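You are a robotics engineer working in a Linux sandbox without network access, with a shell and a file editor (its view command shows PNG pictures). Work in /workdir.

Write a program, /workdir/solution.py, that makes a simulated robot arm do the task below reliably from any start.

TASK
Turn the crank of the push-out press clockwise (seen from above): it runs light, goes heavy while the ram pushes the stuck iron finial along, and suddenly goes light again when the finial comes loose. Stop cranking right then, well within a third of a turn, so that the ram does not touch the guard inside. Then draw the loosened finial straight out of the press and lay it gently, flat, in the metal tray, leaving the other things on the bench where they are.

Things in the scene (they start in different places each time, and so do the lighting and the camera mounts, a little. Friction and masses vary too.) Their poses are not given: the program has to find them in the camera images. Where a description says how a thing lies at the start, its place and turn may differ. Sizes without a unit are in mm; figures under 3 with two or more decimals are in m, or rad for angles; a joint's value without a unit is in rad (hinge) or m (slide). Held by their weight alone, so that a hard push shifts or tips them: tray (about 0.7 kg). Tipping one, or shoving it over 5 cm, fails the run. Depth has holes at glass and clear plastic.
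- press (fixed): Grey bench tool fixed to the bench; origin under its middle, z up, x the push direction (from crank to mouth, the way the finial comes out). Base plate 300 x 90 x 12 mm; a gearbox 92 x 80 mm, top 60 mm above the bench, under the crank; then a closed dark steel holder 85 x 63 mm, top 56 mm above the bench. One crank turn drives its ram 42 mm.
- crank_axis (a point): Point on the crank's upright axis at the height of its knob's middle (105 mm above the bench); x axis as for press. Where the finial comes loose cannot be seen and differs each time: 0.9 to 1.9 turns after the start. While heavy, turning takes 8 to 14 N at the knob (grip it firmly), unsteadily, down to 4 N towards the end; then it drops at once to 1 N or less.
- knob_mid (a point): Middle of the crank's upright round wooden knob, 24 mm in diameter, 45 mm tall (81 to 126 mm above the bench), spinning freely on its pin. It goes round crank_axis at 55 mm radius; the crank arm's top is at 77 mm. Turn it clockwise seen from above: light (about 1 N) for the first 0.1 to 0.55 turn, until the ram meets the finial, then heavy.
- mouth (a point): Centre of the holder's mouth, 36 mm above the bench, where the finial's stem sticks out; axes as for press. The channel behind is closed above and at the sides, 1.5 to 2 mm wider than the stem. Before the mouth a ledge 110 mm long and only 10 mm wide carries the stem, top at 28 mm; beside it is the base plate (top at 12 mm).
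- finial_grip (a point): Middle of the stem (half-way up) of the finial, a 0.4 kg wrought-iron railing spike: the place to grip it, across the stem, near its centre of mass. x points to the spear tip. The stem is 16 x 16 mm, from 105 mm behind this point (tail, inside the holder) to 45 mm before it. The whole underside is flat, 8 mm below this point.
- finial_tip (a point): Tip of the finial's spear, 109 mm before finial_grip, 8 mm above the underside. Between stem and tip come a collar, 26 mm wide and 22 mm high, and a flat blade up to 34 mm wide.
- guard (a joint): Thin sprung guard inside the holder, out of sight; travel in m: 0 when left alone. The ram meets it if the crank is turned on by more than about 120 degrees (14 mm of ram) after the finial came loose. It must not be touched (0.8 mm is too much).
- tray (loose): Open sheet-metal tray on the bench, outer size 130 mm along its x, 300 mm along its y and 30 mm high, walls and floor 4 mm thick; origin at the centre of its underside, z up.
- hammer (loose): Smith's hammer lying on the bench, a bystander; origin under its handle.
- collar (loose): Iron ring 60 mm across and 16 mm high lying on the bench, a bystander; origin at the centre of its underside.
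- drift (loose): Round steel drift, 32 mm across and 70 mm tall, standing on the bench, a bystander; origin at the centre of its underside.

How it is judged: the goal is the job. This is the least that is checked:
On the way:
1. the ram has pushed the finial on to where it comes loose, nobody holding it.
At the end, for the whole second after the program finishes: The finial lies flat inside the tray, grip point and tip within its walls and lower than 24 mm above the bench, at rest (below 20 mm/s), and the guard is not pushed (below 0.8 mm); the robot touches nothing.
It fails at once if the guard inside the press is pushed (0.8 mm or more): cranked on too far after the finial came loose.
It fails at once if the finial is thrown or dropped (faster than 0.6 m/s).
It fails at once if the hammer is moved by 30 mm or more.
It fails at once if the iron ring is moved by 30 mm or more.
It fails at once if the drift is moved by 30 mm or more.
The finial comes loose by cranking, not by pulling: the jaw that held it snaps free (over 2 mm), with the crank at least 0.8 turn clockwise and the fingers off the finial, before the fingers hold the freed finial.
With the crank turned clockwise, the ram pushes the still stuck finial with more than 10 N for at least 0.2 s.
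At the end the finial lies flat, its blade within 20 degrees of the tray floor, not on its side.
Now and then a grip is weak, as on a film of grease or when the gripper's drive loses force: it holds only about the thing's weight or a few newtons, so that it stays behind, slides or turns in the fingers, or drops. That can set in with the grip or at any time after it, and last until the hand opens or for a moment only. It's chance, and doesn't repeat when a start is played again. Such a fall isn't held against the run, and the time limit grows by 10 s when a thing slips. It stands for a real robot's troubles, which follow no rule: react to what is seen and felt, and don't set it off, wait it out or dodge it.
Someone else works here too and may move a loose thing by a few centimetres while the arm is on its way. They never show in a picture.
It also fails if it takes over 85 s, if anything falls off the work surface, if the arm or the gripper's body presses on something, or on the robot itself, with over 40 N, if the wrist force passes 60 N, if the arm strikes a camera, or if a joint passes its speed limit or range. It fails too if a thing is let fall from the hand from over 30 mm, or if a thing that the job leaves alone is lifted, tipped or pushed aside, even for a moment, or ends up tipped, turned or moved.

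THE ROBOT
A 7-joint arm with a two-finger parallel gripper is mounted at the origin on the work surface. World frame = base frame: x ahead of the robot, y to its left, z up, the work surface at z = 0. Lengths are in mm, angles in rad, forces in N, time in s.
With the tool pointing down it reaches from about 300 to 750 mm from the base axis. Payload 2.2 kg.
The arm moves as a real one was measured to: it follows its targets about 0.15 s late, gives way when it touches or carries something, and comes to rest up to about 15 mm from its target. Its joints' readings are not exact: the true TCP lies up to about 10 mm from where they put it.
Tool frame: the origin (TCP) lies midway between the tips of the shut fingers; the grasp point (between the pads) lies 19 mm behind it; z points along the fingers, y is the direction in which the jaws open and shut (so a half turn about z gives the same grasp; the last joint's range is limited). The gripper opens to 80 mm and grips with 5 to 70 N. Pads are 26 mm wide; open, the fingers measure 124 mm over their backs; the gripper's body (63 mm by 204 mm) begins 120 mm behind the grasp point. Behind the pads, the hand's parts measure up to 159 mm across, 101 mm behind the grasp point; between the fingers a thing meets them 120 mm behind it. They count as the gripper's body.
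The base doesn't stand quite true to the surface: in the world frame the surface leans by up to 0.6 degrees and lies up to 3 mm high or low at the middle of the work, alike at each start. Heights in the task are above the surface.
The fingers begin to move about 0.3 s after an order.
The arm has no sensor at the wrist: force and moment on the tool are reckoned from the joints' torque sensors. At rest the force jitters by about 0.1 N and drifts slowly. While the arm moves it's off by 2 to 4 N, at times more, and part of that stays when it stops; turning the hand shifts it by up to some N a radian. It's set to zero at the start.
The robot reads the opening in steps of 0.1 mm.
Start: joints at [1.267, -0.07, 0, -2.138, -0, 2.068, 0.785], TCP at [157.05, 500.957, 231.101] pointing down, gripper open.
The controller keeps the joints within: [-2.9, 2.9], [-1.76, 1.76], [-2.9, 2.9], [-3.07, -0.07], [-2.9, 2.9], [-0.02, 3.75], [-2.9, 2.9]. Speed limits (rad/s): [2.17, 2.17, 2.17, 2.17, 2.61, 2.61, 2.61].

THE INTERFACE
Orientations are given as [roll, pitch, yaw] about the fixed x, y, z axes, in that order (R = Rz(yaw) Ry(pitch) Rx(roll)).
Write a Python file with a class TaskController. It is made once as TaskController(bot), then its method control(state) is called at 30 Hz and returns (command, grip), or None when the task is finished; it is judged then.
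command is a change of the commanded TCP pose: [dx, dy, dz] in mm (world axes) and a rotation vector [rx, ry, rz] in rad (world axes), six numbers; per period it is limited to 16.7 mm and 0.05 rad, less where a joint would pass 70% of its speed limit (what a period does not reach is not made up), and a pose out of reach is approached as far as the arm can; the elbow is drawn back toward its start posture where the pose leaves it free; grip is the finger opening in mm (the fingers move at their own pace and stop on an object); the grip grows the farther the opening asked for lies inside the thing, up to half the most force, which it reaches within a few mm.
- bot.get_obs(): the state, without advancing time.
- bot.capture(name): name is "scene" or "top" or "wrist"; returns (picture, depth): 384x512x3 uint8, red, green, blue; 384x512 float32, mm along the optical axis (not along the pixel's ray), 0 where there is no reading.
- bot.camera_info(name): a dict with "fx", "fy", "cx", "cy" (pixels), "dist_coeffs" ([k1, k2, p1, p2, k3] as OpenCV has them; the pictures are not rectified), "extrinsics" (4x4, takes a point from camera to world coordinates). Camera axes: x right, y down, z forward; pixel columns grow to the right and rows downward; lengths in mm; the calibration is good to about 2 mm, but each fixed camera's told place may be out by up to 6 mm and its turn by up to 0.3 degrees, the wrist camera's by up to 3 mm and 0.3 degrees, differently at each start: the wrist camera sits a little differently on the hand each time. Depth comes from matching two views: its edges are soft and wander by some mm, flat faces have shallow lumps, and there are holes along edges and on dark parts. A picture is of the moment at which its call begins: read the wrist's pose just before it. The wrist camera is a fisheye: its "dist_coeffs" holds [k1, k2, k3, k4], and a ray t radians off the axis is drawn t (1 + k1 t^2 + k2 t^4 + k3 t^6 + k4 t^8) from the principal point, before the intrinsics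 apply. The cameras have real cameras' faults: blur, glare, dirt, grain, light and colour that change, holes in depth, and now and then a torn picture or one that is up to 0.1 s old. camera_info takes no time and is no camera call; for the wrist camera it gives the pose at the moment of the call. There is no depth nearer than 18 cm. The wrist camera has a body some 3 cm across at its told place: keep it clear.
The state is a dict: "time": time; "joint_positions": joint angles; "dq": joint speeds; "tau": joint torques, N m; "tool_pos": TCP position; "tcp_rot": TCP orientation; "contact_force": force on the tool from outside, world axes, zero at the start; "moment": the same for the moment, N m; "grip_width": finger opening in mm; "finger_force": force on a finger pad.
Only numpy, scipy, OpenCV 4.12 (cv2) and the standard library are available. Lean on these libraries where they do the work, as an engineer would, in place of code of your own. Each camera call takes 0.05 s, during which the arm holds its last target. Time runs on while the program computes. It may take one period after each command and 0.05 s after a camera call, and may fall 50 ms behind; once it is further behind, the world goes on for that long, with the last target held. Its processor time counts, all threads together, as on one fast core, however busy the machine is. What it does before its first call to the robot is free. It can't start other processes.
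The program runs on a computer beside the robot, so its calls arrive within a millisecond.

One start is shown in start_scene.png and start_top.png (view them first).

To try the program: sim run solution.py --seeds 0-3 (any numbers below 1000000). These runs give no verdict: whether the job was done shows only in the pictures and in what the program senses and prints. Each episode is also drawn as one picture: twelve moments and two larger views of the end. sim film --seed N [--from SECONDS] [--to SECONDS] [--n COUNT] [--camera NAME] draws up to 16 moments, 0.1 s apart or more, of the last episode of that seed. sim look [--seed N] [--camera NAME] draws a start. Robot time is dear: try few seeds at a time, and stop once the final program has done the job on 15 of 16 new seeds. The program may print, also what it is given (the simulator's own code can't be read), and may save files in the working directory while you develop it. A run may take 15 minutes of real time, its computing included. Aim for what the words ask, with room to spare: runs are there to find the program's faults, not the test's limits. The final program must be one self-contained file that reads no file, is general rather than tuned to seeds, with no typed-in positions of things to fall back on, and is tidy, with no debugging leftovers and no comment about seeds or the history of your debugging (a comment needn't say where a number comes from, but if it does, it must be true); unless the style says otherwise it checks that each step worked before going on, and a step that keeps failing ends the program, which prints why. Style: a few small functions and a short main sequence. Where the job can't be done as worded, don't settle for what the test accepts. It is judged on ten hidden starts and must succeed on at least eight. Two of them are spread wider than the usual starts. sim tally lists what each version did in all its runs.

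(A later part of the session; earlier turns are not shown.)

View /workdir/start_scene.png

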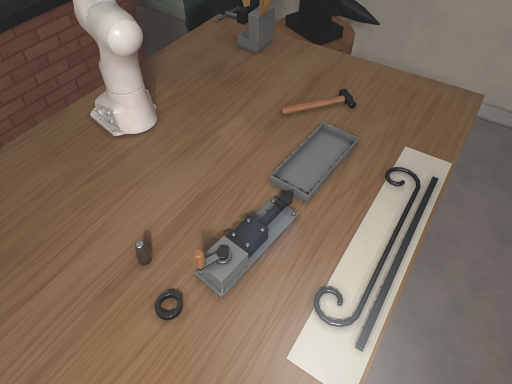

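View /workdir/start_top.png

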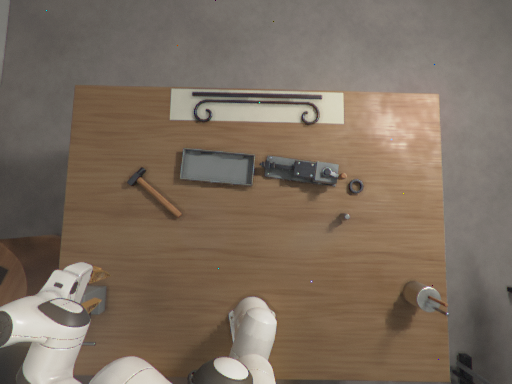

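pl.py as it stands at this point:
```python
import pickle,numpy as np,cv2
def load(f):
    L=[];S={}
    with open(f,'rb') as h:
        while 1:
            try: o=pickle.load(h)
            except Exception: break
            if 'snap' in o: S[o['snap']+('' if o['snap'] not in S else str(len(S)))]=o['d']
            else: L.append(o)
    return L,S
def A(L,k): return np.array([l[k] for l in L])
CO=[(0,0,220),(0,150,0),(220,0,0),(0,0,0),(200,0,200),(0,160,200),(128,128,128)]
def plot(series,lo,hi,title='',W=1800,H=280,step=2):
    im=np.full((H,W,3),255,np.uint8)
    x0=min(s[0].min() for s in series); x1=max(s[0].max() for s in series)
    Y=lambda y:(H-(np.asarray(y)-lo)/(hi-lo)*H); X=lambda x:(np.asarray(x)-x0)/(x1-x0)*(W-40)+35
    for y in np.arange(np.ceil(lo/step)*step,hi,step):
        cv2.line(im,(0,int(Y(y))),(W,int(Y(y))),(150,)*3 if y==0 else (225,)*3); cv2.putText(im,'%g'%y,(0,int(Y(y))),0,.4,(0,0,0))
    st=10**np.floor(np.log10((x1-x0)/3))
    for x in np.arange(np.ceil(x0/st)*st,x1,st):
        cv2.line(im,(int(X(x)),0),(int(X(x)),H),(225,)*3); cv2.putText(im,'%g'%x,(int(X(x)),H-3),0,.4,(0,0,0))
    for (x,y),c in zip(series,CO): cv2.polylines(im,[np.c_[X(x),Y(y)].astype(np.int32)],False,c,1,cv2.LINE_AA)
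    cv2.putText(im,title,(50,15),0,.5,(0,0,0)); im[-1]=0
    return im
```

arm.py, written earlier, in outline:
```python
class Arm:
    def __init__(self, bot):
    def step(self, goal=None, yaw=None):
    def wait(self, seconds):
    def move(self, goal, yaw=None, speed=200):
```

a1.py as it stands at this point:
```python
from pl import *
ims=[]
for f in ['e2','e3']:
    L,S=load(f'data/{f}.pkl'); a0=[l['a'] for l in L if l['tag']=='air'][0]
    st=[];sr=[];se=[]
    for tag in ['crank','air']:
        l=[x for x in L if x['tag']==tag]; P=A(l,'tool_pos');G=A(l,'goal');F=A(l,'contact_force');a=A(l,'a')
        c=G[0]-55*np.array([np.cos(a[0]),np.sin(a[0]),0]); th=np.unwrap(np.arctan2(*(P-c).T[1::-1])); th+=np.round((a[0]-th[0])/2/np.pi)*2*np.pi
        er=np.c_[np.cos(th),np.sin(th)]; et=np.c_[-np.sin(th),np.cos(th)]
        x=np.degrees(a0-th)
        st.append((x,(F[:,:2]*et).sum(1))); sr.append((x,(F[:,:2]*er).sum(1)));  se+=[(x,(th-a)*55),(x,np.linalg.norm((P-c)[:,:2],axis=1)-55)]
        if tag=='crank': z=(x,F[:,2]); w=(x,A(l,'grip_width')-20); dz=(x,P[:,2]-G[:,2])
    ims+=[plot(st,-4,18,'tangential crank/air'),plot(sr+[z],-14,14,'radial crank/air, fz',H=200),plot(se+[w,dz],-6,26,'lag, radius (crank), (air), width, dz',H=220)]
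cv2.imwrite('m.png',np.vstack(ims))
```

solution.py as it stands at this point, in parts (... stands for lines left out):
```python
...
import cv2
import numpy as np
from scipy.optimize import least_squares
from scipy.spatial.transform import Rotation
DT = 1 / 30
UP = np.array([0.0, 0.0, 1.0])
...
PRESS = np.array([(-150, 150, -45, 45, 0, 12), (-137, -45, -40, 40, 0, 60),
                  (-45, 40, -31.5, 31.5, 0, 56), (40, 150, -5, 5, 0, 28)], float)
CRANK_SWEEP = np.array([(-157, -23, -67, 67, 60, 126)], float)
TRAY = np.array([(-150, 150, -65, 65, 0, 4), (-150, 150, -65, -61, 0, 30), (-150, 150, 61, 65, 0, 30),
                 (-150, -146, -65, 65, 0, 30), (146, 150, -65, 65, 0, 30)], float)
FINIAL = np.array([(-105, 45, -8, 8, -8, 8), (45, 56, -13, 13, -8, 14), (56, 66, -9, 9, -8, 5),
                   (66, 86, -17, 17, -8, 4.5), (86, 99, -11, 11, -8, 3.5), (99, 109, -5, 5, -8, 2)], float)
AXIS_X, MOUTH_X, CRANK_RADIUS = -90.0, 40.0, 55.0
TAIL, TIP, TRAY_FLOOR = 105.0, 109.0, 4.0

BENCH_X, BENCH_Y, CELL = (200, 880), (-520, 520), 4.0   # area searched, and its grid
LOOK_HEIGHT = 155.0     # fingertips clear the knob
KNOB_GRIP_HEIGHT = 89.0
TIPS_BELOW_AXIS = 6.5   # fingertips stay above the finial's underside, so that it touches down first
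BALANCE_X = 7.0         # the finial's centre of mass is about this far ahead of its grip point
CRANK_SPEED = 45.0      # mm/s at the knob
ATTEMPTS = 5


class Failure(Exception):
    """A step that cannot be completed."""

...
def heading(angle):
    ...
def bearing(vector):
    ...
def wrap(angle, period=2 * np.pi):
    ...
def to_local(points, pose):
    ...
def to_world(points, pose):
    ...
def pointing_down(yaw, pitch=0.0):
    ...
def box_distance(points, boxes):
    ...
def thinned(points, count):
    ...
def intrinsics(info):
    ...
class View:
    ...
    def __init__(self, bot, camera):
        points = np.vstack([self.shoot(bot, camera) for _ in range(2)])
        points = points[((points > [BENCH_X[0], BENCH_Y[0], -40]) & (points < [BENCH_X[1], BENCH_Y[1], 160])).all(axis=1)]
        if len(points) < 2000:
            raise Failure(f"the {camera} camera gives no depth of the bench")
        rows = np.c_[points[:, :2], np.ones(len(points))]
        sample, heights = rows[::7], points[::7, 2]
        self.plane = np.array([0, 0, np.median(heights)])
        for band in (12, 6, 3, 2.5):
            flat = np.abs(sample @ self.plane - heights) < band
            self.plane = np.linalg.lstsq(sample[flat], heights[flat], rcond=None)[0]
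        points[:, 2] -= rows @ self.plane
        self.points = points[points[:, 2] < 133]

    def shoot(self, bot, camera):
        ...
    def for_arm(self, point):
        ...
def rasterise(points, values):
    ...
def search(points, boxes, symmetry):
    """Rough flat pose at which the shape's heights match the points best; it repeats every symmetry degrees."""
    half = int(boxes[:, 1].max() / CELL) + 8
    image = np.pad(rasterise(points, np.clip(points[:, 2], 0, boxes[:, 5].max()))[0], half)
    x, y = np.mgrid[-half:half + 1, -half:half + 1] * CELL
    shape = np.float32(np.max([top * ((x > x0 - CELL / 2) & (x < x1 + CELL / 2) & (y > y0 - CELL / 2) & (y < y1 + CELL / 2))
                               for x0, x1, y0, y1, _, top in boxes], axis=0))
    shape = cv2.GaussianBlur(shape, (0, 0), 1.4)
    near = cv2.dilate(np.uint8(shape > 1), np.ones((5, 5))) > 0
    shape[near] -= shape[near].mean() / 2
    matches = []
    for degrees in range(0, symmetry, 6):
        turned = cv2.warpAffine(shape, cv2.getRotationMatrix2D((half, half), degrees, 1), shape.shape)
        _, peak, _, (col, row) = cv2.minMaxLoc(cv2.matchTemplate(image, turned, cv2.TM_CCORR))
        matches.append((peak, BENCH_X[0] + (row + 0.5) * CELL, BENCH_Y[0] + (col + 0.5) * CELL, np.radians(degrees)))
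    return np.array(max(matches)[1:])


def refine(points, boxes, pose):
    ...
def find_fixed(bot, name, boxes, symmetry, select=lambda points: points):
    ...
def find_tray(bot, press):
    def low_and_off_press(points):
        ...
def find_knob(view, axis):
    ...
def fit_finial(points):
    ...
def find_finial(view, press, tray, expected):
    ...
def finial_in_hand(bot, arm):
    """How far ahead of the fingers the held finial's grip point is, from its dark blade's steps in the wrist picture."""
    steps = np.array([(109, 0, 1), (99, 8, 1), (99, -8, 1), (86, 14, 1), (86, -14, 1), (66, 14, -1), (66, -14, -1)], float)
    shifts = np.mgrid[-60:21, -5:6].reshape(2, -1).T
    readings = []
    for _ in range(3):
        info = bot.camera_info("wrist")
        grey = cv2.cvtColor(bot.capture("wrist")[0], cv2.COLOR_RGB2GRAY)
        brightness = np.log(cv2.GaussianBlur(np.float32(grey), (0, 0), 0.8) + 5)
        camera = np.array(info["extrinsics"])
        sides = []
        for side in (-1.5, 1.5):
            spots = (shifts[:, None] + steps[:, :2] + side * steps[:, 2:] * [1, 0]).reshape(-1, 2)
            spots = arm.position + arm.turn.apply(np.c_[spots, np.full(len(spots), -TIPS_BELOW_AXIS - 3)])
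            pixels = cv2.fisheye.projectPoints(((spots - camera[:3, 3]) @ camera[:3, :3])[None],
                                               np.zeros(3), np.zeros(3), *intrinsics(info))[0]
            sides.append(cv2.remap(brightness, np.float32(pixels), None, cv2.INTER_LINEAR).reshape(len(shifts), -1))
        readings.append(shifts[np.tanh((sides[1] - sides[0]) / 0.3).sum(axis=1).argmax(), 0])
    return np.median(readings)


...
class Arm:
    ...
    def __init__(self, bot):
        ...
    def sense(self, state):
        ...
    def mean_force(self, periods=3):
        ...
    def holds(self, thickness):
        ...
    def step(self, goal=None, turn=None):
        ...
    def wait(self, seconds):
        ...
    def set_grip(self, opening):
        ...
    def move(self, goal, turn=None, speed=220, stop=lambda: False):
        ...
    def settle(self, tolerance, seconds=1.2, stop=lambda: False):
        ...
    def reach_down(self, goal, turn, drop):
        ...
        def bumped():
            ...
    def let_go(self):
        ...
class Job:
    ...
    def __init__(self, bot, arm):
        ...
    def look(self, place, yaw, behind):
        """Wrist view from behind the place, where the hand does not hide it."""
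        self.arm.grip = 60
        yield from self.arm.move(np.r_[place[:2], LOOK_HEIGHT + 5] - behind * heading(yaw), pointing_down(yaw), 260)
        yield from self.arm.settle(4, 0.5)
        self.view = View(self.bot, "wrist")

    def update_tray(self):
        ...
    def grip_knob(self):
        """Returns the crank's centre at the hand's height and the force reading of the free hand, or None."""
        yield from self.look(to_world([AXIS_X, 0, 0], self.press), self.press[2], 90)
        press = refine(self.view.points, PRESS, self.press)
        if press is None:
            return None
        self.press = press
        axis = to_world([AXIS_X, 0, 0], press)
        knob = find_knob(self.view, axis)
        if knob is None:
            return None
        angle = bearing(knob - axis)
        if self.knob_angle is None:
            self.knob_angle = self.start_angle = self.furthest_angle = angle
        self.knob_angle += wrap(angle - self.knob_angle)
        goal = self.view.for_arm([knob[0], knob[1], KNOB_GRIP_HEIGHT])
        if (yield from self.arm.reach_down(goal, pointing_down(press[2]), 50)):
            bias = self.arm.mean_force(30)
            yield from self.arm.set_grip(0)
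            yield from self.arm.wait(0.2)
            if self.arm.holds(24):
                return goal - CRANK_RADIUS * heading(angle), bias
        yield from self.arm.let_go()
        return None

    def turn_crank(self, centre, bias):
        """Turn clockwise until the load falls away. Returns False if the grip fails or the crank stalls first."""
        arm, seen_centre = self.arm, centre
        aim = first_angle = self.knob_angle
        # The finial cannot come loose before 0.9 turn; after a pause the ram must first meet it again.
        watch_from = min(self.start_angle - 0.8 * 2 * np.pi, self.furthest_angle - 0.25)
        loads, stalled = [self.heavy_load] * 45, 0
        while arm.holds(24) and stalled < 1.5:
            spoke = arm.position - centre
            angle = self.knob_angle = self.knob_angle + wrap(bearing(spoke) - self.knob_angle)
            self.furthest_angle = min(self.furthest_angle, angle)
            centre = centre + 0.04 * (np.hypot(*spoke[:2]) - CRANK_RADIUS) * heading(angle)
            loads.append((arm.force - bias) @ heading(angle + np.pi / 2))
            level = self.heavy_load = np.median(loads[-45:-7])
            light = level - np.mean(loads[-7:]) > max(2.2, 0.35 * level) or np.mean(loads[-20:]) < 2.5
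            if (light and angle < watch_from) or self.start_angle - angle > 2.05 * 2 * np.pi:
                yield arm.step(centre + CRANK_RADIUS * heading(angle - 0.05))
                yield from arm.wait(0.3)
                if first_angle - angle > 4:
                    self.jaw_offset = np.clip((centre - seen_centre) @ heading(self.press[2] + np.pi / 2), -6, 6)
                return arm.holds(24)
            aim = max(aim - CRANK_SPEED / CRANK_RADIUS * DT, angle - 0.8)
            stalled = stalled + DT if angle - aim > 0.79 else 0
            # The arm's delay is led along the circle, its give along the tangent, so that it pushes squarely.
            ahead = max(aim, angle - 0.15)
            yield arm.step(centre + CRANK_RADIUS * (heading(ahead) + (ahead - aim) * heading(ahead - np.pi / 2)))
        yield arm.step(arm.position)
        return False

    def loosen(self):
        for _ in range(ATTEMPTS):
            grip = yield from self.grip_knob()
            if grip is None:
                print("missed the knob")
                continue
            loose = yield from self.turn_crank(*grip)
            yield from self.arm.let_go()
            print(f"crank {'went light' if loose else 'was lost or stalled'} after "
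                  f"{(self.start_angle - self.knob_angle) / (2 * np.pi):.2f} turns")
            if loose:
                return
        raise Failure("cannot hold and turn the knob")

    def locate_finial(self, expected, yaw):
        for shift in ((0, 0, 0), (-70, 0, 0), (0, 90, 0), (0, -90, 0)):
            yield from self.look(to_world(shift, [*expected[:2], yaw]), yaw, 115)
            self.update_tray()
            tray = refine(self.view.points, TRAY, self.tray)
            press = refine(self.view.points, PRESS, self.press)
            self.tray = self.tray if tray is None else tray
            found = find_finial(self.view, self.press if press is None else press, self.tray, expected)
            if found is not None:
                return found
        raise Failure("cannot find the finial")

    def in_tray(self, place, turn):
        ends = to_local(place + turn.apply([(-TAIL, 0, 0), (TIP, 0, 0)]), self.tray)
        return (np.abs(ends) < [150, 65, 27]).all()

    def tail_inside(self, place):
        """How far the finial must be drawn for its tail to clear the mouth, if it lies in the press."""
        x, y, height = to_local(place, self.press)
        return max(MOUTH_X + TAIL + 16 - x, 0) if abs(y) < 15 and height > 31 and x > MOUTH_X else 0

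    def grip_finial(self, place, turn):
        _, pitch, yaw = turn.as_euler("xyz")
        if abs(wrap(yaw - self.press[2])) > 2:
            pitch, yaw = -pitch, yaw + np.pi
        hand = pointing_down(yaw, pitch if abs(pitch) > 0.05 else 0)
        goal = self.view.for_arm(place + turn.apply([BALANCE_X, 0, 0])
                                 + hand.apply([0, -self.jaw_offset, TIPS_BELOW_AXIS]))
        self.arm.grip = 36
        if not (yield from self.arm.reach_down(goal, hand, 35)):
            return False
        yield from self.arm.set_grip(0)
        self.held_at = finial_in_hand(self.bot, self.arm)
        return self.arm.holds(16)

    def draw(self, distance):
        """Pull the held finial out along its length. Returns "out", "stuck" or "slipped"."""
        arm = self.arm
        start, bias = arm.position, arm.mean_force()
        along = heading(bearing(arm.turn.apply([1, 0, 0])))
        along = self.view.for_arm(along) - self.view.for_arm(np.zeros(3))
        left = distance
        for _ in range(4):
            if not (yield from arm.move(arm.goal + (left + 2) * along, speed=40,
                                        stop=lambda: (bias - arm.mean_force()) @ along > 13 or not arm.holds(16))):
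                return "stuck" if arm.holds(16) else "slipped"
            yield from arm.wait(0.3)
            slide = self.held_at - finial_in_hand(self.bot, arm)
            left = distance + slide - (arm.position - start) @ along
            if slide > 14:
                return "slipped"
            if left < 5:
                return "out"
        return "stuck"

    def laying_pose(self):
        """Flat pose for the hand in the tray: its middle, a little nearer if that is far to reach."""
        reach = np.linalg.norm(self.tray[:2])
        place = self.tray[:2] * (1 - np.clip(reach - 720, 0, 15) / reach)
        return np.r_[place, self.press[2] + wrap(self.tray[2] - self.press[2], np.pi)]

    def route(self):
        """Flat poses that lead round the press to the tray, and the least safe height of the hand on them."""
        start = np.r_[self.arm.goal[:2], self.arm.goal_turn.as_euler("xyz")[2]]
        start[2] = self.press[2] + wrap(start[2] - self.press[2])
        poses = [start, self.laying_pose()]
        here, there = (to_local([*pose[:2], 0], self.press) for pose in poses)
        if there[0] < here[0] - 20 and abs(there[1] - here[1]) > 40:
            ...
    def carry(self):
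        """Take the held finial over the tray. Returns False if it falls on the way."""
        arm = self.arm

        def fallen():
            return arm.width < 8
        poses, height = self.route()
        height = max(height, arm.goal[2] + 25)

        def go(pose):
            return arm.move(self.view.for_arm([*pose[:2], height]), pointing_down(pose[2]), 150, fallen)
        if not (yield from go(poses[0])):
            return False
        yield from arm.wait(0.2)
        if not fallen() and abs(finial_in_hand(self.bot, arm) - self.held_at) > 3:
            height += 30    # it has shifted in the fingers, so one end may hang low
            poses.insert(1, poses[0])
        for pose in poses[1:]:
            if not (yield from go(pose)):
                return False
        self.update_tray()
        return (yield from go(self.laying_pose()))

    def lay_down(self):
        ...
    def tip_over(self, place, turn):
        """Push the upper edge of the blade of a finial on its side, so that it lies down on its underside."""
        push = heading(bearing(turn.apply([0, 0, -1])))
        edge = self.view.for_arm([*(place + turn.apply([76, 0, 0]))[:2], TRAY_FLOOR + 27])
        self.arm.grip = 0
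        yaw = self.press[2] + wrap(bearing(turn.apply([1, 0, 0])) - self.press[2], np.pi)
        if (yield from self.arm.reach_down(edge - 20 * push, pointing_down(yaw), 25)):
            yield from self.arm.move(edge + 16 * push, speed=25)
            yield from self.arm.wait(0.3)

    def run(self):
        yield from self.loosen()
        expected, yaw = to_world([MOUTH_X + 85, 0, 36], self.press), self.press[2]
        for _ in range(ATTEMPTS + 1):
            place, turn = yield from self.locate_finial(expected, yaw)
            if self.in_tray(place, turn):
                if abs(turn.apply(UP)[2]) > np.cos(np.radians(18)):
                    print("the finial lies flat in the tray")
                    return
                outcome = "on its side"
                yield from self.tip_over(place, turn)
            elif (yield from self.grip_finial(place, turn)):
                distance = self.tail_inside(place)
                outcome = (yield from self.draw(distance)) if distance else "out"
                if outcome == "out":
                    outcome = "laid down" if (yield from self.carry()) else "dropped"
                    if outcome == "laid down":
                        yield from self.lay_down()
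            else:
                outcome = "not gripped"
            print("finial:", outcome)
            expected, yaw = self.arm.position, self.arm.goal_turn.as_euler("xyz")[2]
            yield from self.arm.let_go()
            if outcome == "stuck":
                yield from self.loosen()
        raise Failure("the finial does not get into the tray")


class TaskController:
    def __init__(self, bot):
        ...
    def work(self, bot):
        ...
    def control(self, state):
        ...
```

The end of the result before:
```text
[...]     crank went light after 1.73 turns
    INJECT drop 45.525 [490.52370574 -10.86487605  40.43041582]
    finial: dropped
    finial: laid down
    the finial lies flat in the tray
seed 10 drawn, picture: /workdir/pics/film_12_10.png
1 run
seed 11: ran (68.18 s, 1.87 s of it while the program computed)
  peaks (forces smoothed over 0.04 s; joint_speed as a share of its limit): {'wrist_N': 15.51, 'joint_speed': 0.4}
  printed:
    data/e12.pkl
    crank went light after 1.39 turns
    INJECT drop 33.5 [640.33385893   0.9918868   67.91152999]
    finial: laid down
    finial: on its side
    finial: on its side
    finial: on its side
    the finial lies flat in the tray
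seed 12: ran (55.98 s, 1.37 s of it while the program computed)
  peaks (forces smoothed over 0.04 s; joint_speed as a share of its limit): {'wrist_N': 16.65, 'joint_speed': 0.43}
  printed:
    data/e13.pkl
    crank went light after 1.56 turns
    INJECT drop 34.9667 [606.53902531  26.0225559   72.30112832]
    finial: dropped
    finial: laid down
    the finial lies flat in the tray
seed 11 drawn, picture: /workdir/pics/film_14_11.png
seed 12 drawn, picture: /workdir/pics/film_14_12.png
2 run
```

```bash
cd /workdir; sim film --seed 11 --from 33 --to 68 --n 16 --camera wrist; python3 - <<'E'
from pl import *
rows=[]
for f in ['e11','e12','e13']:
    L,S=load(f'data/{f}.pkl'); D=[d for n,d in S.items() if 'wrist' in n and d[3]['tool_pos'][2]>130][::2][-5:]
    r=[cv2.putText(cv2.resize((255*(d[0][:240,136:376,::-1]/255.)**.7).astype(np.uint8),(400,400),interpolation=cv2.INTER_CUBIC),'%.1f'%d[3]['time'],(5,20),0,.7,(0,255,255)) for d in D]
    rows.append(np.hstack(r+[r[0]*0]*(5-len(r))))
cv2.imwrite('m2.png',np.vstack(rows))
L,S=load('data/e12.pkl'); l=[x for x in L if x['time']>32]; t=A(l,'time');F=A(l,'contact_force')
cv2.imwrite('m.png',plot([(t,F[:,i]) for i in range(3)]+[(t,A(l,'tool_pos')[:,2]/10),(t,A(l,'grip_width')/5)],-8,18,H=400))
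E
```

View /workdir/m2.png

View /workdir/m.png

```text
picture: /workdir/pics/part_1_11.png
```

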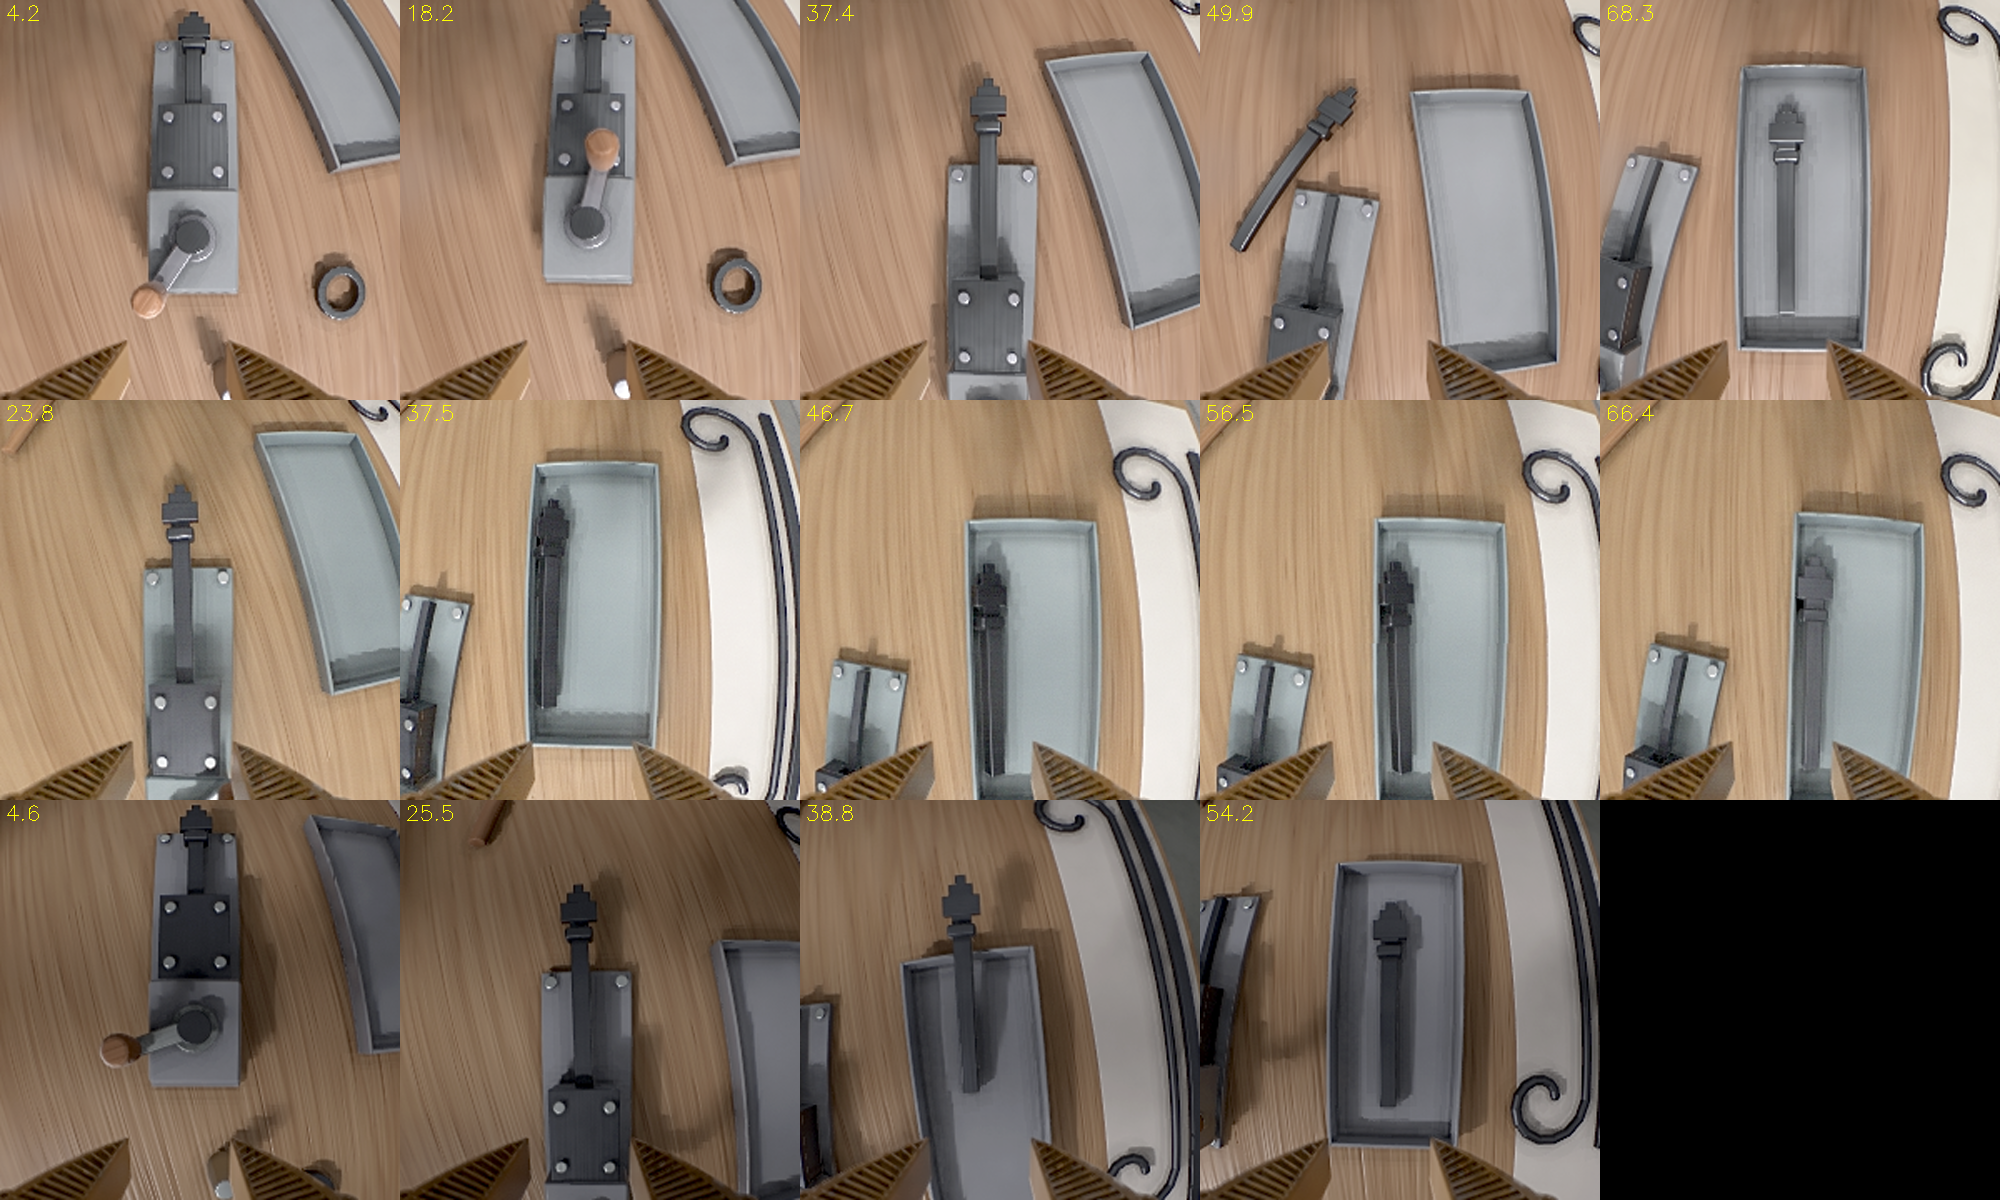

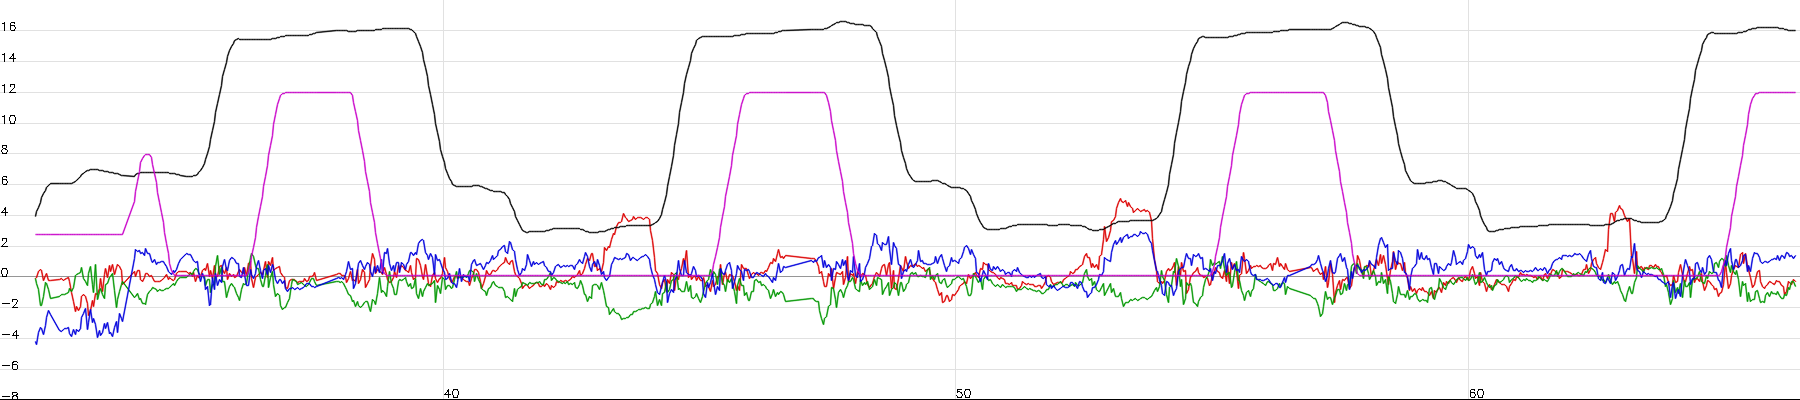

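```bash
cd /workdir; cat > t6.py <<'E'
exec(open('t3.py').read().split("for f in")[0])
L,S=load('data/e12.pkl'); N=list(S); D=list(S.values())
ps=find_fixed(Bot(D[0],D[1]),'p',PRESS,360); p=refine(View(Bot(D[4],D[5]),'wrist').points,PRESS,ps); ims=[]
for i in range(len(D)-3):
    if ['wrist' in n for n in N[i:i+4]]==[1,1,0,0] and D[i][3]['time']>36:
        v=View(Bot(D[i],D[i+1]),'wrist'); tr=find_tray(Bot(D[i+2],D[i+3]),ps)+np.r_[(p-ps)[:2],0]; tr=refine(v.points,TRAY,tr)
        r=find_finial(v,p,tr,np.r_[tr[:2],10]); print(tr,to_local(r[0],tr),r[1].as_euler('xyz',degrees=True))
        Q=to_local(v.points,tr); Q=Q[(abs(Q[:,0]-to_local(r[0],tr)[0]-76)<9)|(abs(Q[:,0]+20)<9)]; im=np.zeros((300,500,3),np.uint8)
        for q in Q: cv2.circle(im,(int(450-q[1]*6),int(280-q[2]*6)),1,(0,255,255) if q[0]>20 else (255,150,0),-1)
        ims.append(im)
cv2.imwrite('m.png',np.hstack(ims))
E
python3 t6.py
```

View /workdir/m.png

```text
[691.902  -7.358   1.491] [-3.874 46.641 19.392] [35.42  -3.095 84.147]
[689.54   -6.115   1.491] [-4.689 43.516 19.574] [33.451 -2.832 85.158]
[689.647  -6.222   1.489] [-7.408 41.787 19.166] [32.033 -3.169 87.174]
[689.878  -6.173   1.493] [-3.844 43.207 17.396] [12.782 -2.974 86.188]
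```

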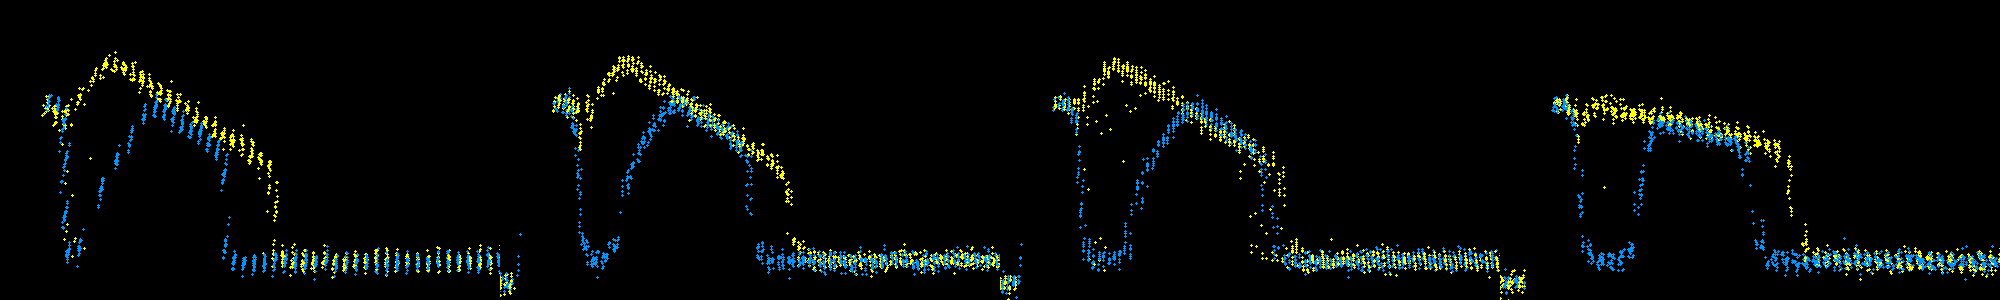

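```bash
cd /workdir; python3 - <<'E'
s=open('solution.py').read()
def rep(a,b):
    global s
    assert s.count(a)==1,a
    s=s.replace(a,b)
rep('''    def in_tray(self, place, turn):
        ends = to_local(place + turn.apply([(-TAIL, 0, 0), (TIP, 0, 0)]), self.tray)
        return (np.abs(ends) < [150, 65, 27]).all()
''','''    def lie_in_tray(self, place, turn):
        """"flat", "on its side" with room to be tipped over, or None if it has to be picked up."""
        ends = np.abs(to_local(place + turn.apply([(-TAIL, 0, 0), (TIP, 0, 0)]), self.tray))
        tilt = np.degrees(np.arccos(min(abs(turn.apply(UP)[2]), 1)))
        if tilt < 10 and (ends < [150, 63, 22]).all():
            return "flat"
        return "on its side" if tilt > 60 and (ends < [150, 32, 30]).all() else None
''')
rep('''""""flat", "on''','''"""Returns "flat", "on''')
rep('''            if self.in_tray(place, turn):
                if abs(turn.apply(UP)[2]) > np.cos(np.radians(18)):
                    print("the finial lies flat in the tray")
                    return
                outcome = "on its side"
                yield from self.tip_over(place, turn)
            elif (yield from self.grip_finial(place, turn)):
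                distance = self.tail_inside(place)
                outcome = (yield from self.draw(distance)) if distance else "out"
                if outcome == "out":
                    outcome = "laid down" if (yield from self.carry()) else "dropped"
                    if outcome == "laid down":
                        yield from self.lay_down()
            else:
                outcome = "not gripped"
''','''            outcome = self.lie_in_tray(place, turn)
            if outcome == "flat":
                print("the finial lies flat in the tray")
                return
            if outcome == "on its side":
                yield from self.tip_over(place, turn)
            else:
                outcome = yield from self.fetch(place, turn)
''')
rep('''    def run(self):
''','''    def fetch(self, place, turn):
        """Bring the finial from where it lies into the tray. Returns how that ended."""
        if not (yield from self.grip_finial(place, turn)):
            return "not gripped"
        distance = self.tail_inside(place)
        outcome = (yield from self.draw(distance)) if distance else "out"
        if outcome != "out":
            return outcome
        if not (yield from self.carry()):
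            return "dropped"
        yield from self.lay_down()
        return "laid down"

    def run(self):
''')
a=s.index("        goal = self.view.for_arm(place + turn.apply([BALANCE_X"); b=s.index("        yield from self.arm.set_grip(0)\n        self.held_at")
s=s[:a]+'''        tips = place + turn.apply([BALANCE_X, 0, 0]) + hand.apply([0, 0, TIPS_BELOW_AXIS])
        # Keep the finger on a crowded side, as by the tray's wall, close to the stem.
        x, y, z = hand.inv().apply(self.view.points - tips).T
        crowded = [np.sum((np.abs(x) < 18) & (np.abs(y - side) < 10) & (z < -4)) > 40 for side in (-24, 24)]
        aside = 6.5 * (int(crowded[0]) - int(crowded[1])) - self.jaw_offset
        goal = self.view.for_arm(tips + hand.apply([0, aside, 0]))
        self.arm.grip = 36
        yield from self.arm.reach_down(goal, hand, 35)
        if self.arm.position[2] > goal[2] + 7:
            return False
'''+s[b:]
rep("for _ in range(ATTEMPTS + 1):","for _ in range(ATTEMPTS):")
open('solution.py','w').write(s)
E
cat > inj2.py <<'E'

_lay=Job.lay_down; _tc=Job.turn_crank; _n=set()
def lay(s):
    if 'l' in _n or not ROLL:
        yield from _lay(s); return
    _n.add('l'); a=s.arm; t0=a.goal_turn; g=a.goal.copy()
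    yield from a.move(g+5*UP,t0*Rotation.from_euler('x',ROLL,degrees=True)); yield from a.wait(.4)
    yield from a.set_grip(60); yield from a.move(g+60*UP); yield from a.move(g+60*UP,t0); print('INJECT side')
def tc(s,c,b):
    g=_tc(s,c,b)
    while True:
        if EARLY and 'c' not in _n and s.start_angle-s.knob_angle>EARLY*2*np.pi:
            _n.add('c'); yield s.arm.step(s.arm.position); print('INJECT early'); return True
        try: yield next(g)
        except StopIteration as e: return e.value
Job.lay_down=lay; Job.turn_crank=tc
E
mk(){ (cat solution.py harness.py; echo "KNOB_AT,DROP_Z,DROP_AT=$1"; cat inject.py) > dev.py; }
mk2(){ (cat solution.py harness.py; echo "ROLL,EARLY=$1"; cat inj2.py) > dev.py; }
mk -1,55,35; sim run dev.py --seeds 11; mk2 0,0.9; sim run dev.py --seeds 6;  mk2 -62,0; sim run dev.py --seeds 3
```

```text
seed 11: ran (63.05 s, 0.83 s of it while the program computed)
  peaks (forces smoothed over 0.04 s; joint_speed as a share of its limit): {'wrist_N': 15.52, 'joint_speed': 0.4}
  printed:
    data/e14.pkl
    crank went light after 1.38 turns
    INJECT drop 33.0667 [640.1214746    0.94498936  67.68692094]
    finial: laid down
    finial: laid down
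    finial: on its side
    the finial lies flat in the tray
seed 11 drawn, picture: /workdir/pics/film_15_11.png
1 run
seed 6: ran (59.36 s, 0.99 s of it while the program computed)
  peaks (forces smoothed over 0.04 s; joint_speed as a share of its limit): {'wrist_N': 17.65, 'joint_speed': 0.42}
  printed:
    data/e15.pkl
    INJECT early
    crank went light after 0.90 turns
    finial: stuck
    crank went light after 1.11 turns
    finial: laid down
    the finial lies flat in the tray
seed 6 drawn, picture: /workdir/pics/film_16_6.png
1 run
seed 3: ran (41.09 s, 0.44 s of it while the program computed)
  peaks (forces smoothed over 0.04 s; joint_speed as a share of its limit): {'wrist_N': 13.91, 'joint_speed': 0.66}; upsets: ['tray was moved 25 mm at 10.9 s']
  printed:
    data/e16.pkl
    crank went light after 1.06 turns
    INJECT side
    finial: laid down
    the finial lies flat in the tray
seed 3 drawn, picture: /workdir/pics/film_17_3.png
1 run
```

```bash
cd /workdir; cat > looks.py <<'E'
import sys
from pl import *
rows=[];pl_=[]
for f in sys.argv[1:]:
    L,S=load(f'data/{f}.pkl'); D=[d for n,d in S.items() if 'wrist' in n and d[3]['tool_pos'][2]>130][::2][-5:]
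    r=[cv2.putText(cv2.resize((255*(d[0][:240,136:376,::-1]/255.)**.7).astype(np.uint8),(360,360),interpolation=cv2.INTER_CUBIC),'%.1f'%d[3]['time'],(5,20),0,.7,(0,255,255)) for d in D]
    rows.append(np.hstack(r+[r[0]*0]*(5-len(r))))
    l=[x for x in L if x['time']>15]; t=A(l,'time');F=A(l,'contact_force')
    rows.append(plot([(t,F[:,i]) for i in range(3)]+[(t,A(l,'tool_pos')[:,2]/10),(t,A(l,'grip_width')/5)],-18,18,H=220,step=4))
cv2.imwrite('m.png',np.vstack(rows))
E
python3 looks.py e14 e15 e16
```

View /workdir/m.png

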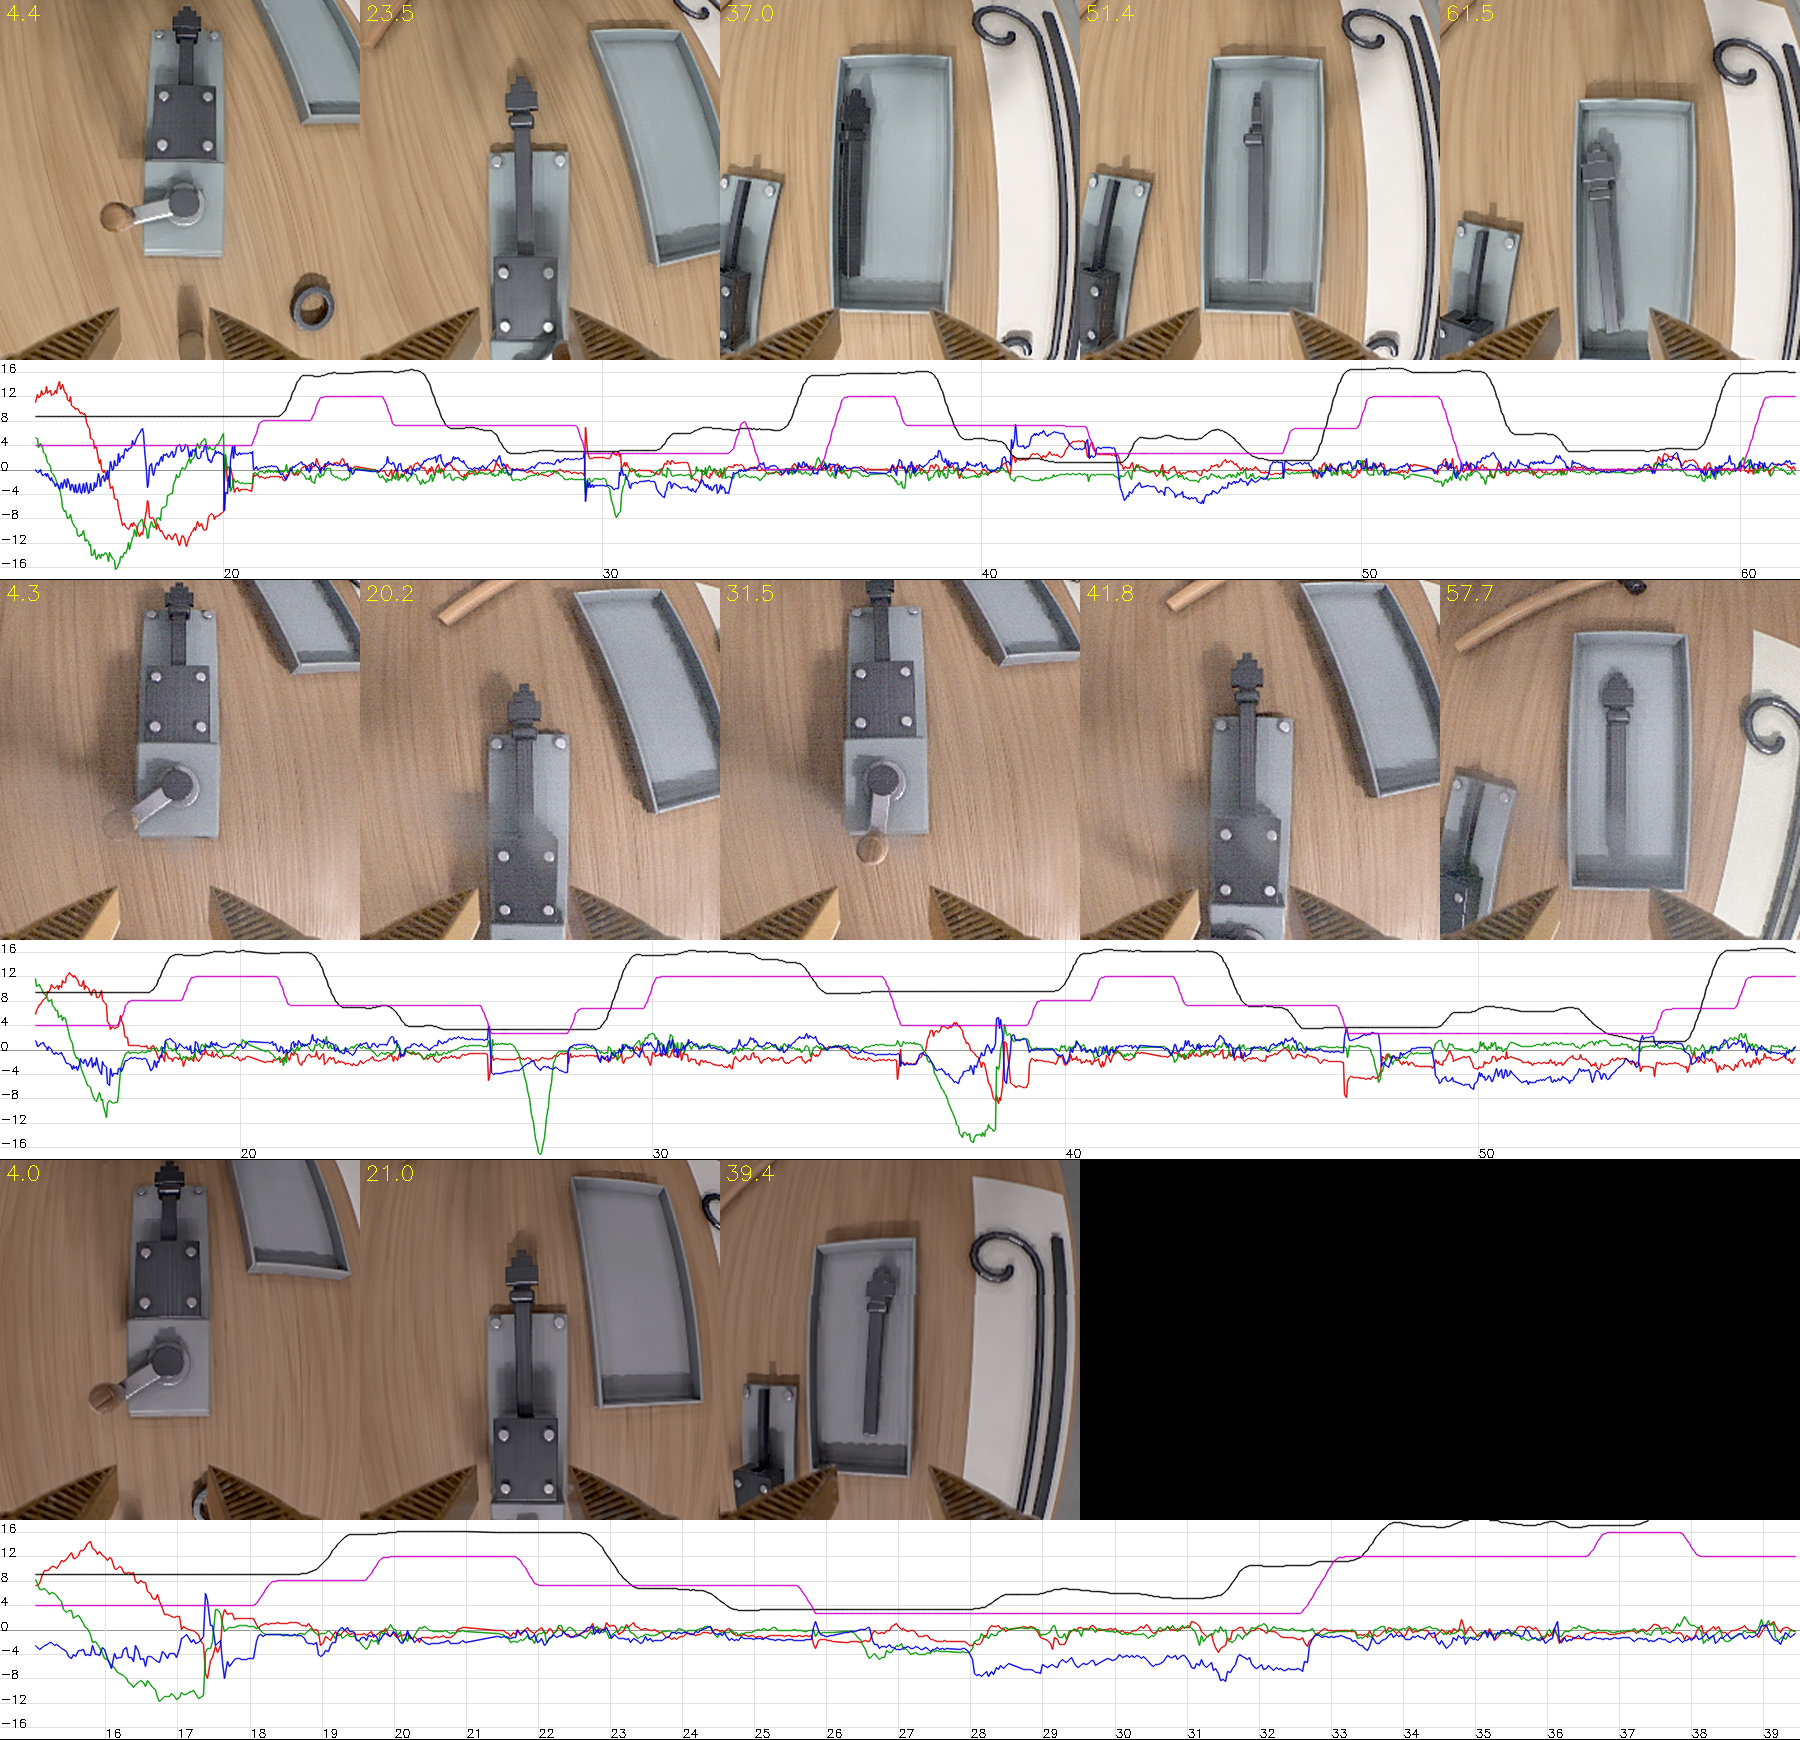

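```bash
cd /workdir; python3 - <<'E'
s=open('solution.py').read()
def rep(a,b):
    global s
    assert s.count(a)==1,a
    s=s.replace(a,b)
a=s.index("    def draw(self"); b=s.index("    def laying_pose")
s=s[:a]+'''    def draw(self, distance):
        """Pull the held finial out along its length. Returns "out", "stuck" or "slipped".

        A failing grip is given up only while the tail is in the channel; later the finial would tip off the ledge.
        """
        arm = self.arm
        start, bias, slide = arm.position, arm.mean_force(), 0.0
        along = self.view.for_arm(heading(bearing(arm.turn.apply([1, 0, 0])))) - self.view.for_arm(np.zeros(3))

        def left():
            return distance + slide - (arm.position - start) @ along

        def stuck():
            return (bias - arm.mean_force()) @ along > 13
        stride = distance - TAIL_CLEARANCE - 10 if distance > TAIL_CLEARANCE + 20 else distance + 2
        for _ in range(5):
            if not (yield from arm.move(arm.goal + stride * along, speed=40, stop=stuck)):
                return "stuck"
            yield from arm.wait(0.3)
            slide = self.held_at - finial_in_hand(self.bot, arm)
            if arm.width < 8 or (left() > TAIL_CLEARANCE + 3 and (slide > 6 or not arm.holds(16))):
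                return "slipped"
            if left() < 5:
                return "out"
            stride = left() + 2
        return "stuck"

'''+s[b:]
rep("MOUTH_X + TAIL + 16 - x","MOUTH_X + TAIL + TAIL_CLEARANCE - x")
rep("CRANK_SPEED = 45.0 ","TAIL_CLEARANCE = 16.0   # between tail and mouth before lifting\nEASY_REACH = 720.0\nCRANK_SPEED = 45.0 ")
rep("np.clip(reach - 720, 0, 15)","np.clip(reach - EASY_REACH, 0, 15)")
rep("np.mgrid[-60:21, -5:6]","np.mgrid[-70:21, -5:6]")
rep("edge + 16 * push","edge + 11 * push")
rep('''        yield from self.arm.move(np.r_[place[:2], LOOK_HEIGHT + 5] - behind * heading(yaw), pointing_down(yaw), 260)
''','''        spot = (place - behind * heading(yaw))[:2]
        spot *= min(1, EASY_REACH / np.linalg.norm(spot))
        yield from self.arm.move(np.r_[spot, LOOK_HEIGHT], pointing_down(yaw), 260)
''')
rep("LOOK_HEIGHT = 155.0 ","LOOK_HEIGHT = 160.0 ")
rep("        arm, seen_centre = self.arm, centre\n","        arm, seen_centre, knob_width = self.arm, centre, self.arm.width\n")
rep("                return arm.holds(24)\n","                return arm.holds(24) and abs(arm.width - knob_width) < 1.5\n")
a=s.index("        if not (yield from go(poses[0]))"); b=s.index("        self.update_tray()\n        return (yield from go")
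s=s[:a]+'''        raised = False
        for pose in poses:
            if not (yield from go(pose)):
                return False
            if not raised and pose is not poses[-1] and abs(finial_in_hand(self.bot, arm) - self.held_at) > 3:
                raised, height = True, height + 30      # it has shifted in the fingers, so one end may hang low
                yield from go(pose)
'''+s[b:]
rep("        return (yield from go(self.laying_pose()))","        return (yield from go(self.laying_pose())) and not fallen()")
rep('''        points = points[((points > [BENCH_X[0], BENCH_Y[0], -40]) & (points < [BENCH_X[1], BENCH_Y[1], 160])).all(axis=1)]
''','''        low, high = np.transpose([BENCH_X, BENCH_Y, (-40, 160)])
        points = points[((points > low) & (points < high)).all(axis=1)]
''')
rep('''    shape = np.float32(np.max([top * ((x > x0 - CELL / 2) & (x < x1 + CELL / 2) & (y > y0 - CELL / 2) & (y < y1 + CELL / 2))
                               for x0, x1, y0, y1, _, top in boxes], axis=0))
    shape = cv2.GaussianBlur(shape, (0, 0), 1.4)
''','''    grown = boxes + np.array([-1, 1, -1, 1, 0, 0]) * CELL / 2
    shape = np.max([top * ((x > x0) & (x < x1) & (y > y0) & (y < y1)) for x0, x1, y0, y1, _, top in grown], axis=0)
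    shape = cv2.GaussianBlur(np.float32(shape), (0, 0), 1.4)
''')
rep('''    """How far ahead of the fingers the held finial's grip point is, from its dark blade's steps in the wrist picture."""
    steps = np.array([(109, 0, 1), (99, 8, 1), (99, -8, 1), (86, 14, 1), (86, -14, 1), (66, 14, -1), (66, -14, -1)], float)
''','''    """How far the held finial's grip point is ahead of the fingers.

    It is too near for depth, so the steps of its dark blade (x, y, way they face) are sought in the picture.
    """
    steps = np.array([(109, 0, 1), (99, 8, 1), (99, -8, 1), (86, 14, 1), (86, -14, 1), (66, 14, -1), (66, -14, -1)])
''')
rep('''            sides.append(cv2.remap(brightness, np.float32(pixels), None, cv2.INTER_LINEAR).reshape(len(shifts), -1))''','''            sides.append(cv2.remap(brightness, np.float32(pixels), None, cv2.INTER_LINEAR).reshape(len(shifts), -1))''')
rep('''"""Returns the crank's centre at the hand's height and the force reading of the free hand, or None."""''','''"""Returns the crank's centre at the hand's height and the free hand's force reading, or None."""''')
open('solution.py','w').write(s)
E
awk 'length>120' solution.py; cat solution.py harness.py > dev.py; sim run dev.py --seeds 100-107 | grep -v drawn
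```

```text
seed 100: ran (40.7 s, 0.48 s of it while the program computed)
  peaks (forces smoothed over 0.04 s; joint_speed as a share of its limit): {'wrist_N': 14.56, 'joint_speed': 0.42}
  printed:
    data/e17.pkl
    crank went light after 1.13 turns
    finial: laid down
    the finial lies flat in the tray
seed 101: ran (39.96 s, 0.61 s of it while the program computed)
  peaks (forces smoothed over 0.04 s; joint_speed as a share of its limit): {'wrist_N': 14.85, 'joint_speed': 0.43}
  printed:
    data/e20.pkl
    crank went light after 1.09 turns
    finial: laid down
    the finial lies flat in the tray
seed 102: ran (40.35 s, 0.53 s of it while the program computed)
  peaks (forces smoothed over 0.04 s; joint_speed as a share of its limit): {'wrist_N': 15.16, 'joint_speed': 0.38}; upsets: ['tray was moved 26 mm at 10.4 s']
  printed:
    data/e19.pkl
    crank went light after 1.13 turns
    finial: laid down
    the finial lies flat in the tray
seed 103: ran (40.93 s, 0.67 s of it while the program computed)
  peaks (forces smoothed over 0.04 s; joint_speed as a share of its limit): {'wrist_N': 13.47, 'joint_speed': 0.42}; upsets: ['tray was moved 18 mm at 25.0 s']
  printed:
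    data/e18.pkl
    crank went light after 1.29 turns
    finial: laid down
    the finial lies flat in the tray
seed 104: ran (43.1 s, 0.55 s of it while the program computed)
  peaks (forces smoothed over 0.04 s; joint_speed as a share of its limit): {'wrist_N': 15.93, 'joint_speed': 0.36}
  printed:
    data/e21.pkl
    crank went light after 1.60 turns
    finial: laid down
    the finial lies flat in the tray
seed 105: ran (40.28 s, 0.43 s of it while the program computed)
  peaks (forces smoothed over 0.04 s; joint_speed as a share of its limit): {'wrist_N': 13.38, 'joint_speed': 0.43}; upsets: ['tray was moved 29 mm at 11.8 s']
  printed:
    data/e22.pkl
    crank went light after 1.21 turns
    finial: laid down
    the finial lies flat in the tray
seed 106: ran (40.93 s, 0.52 s of it while the program computed)
  peaks (forces smoothed over 0.04 s; joint_speed as a share of its limit): {'wrist_N': 12.07, 'joint_speed': 0.4}
  printed:
    data/e23.pkl
    crank went light after 1.10 turns
    finial: laid down
    the finial lies flat in the tray
seed 107: ran (42.98 s, 0.51 s of it while the program computed)
  peaks (forces smoothed over 0.04 s; joint_speed as a share of its limit): {'wrist_N': 15.36, 'joint_speed': 0.47}
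  printed:
    data/e24.pkl
    crank went light after 1.69 turns
    finial: laid down
    the finial lies flat in the tray
8 run
```

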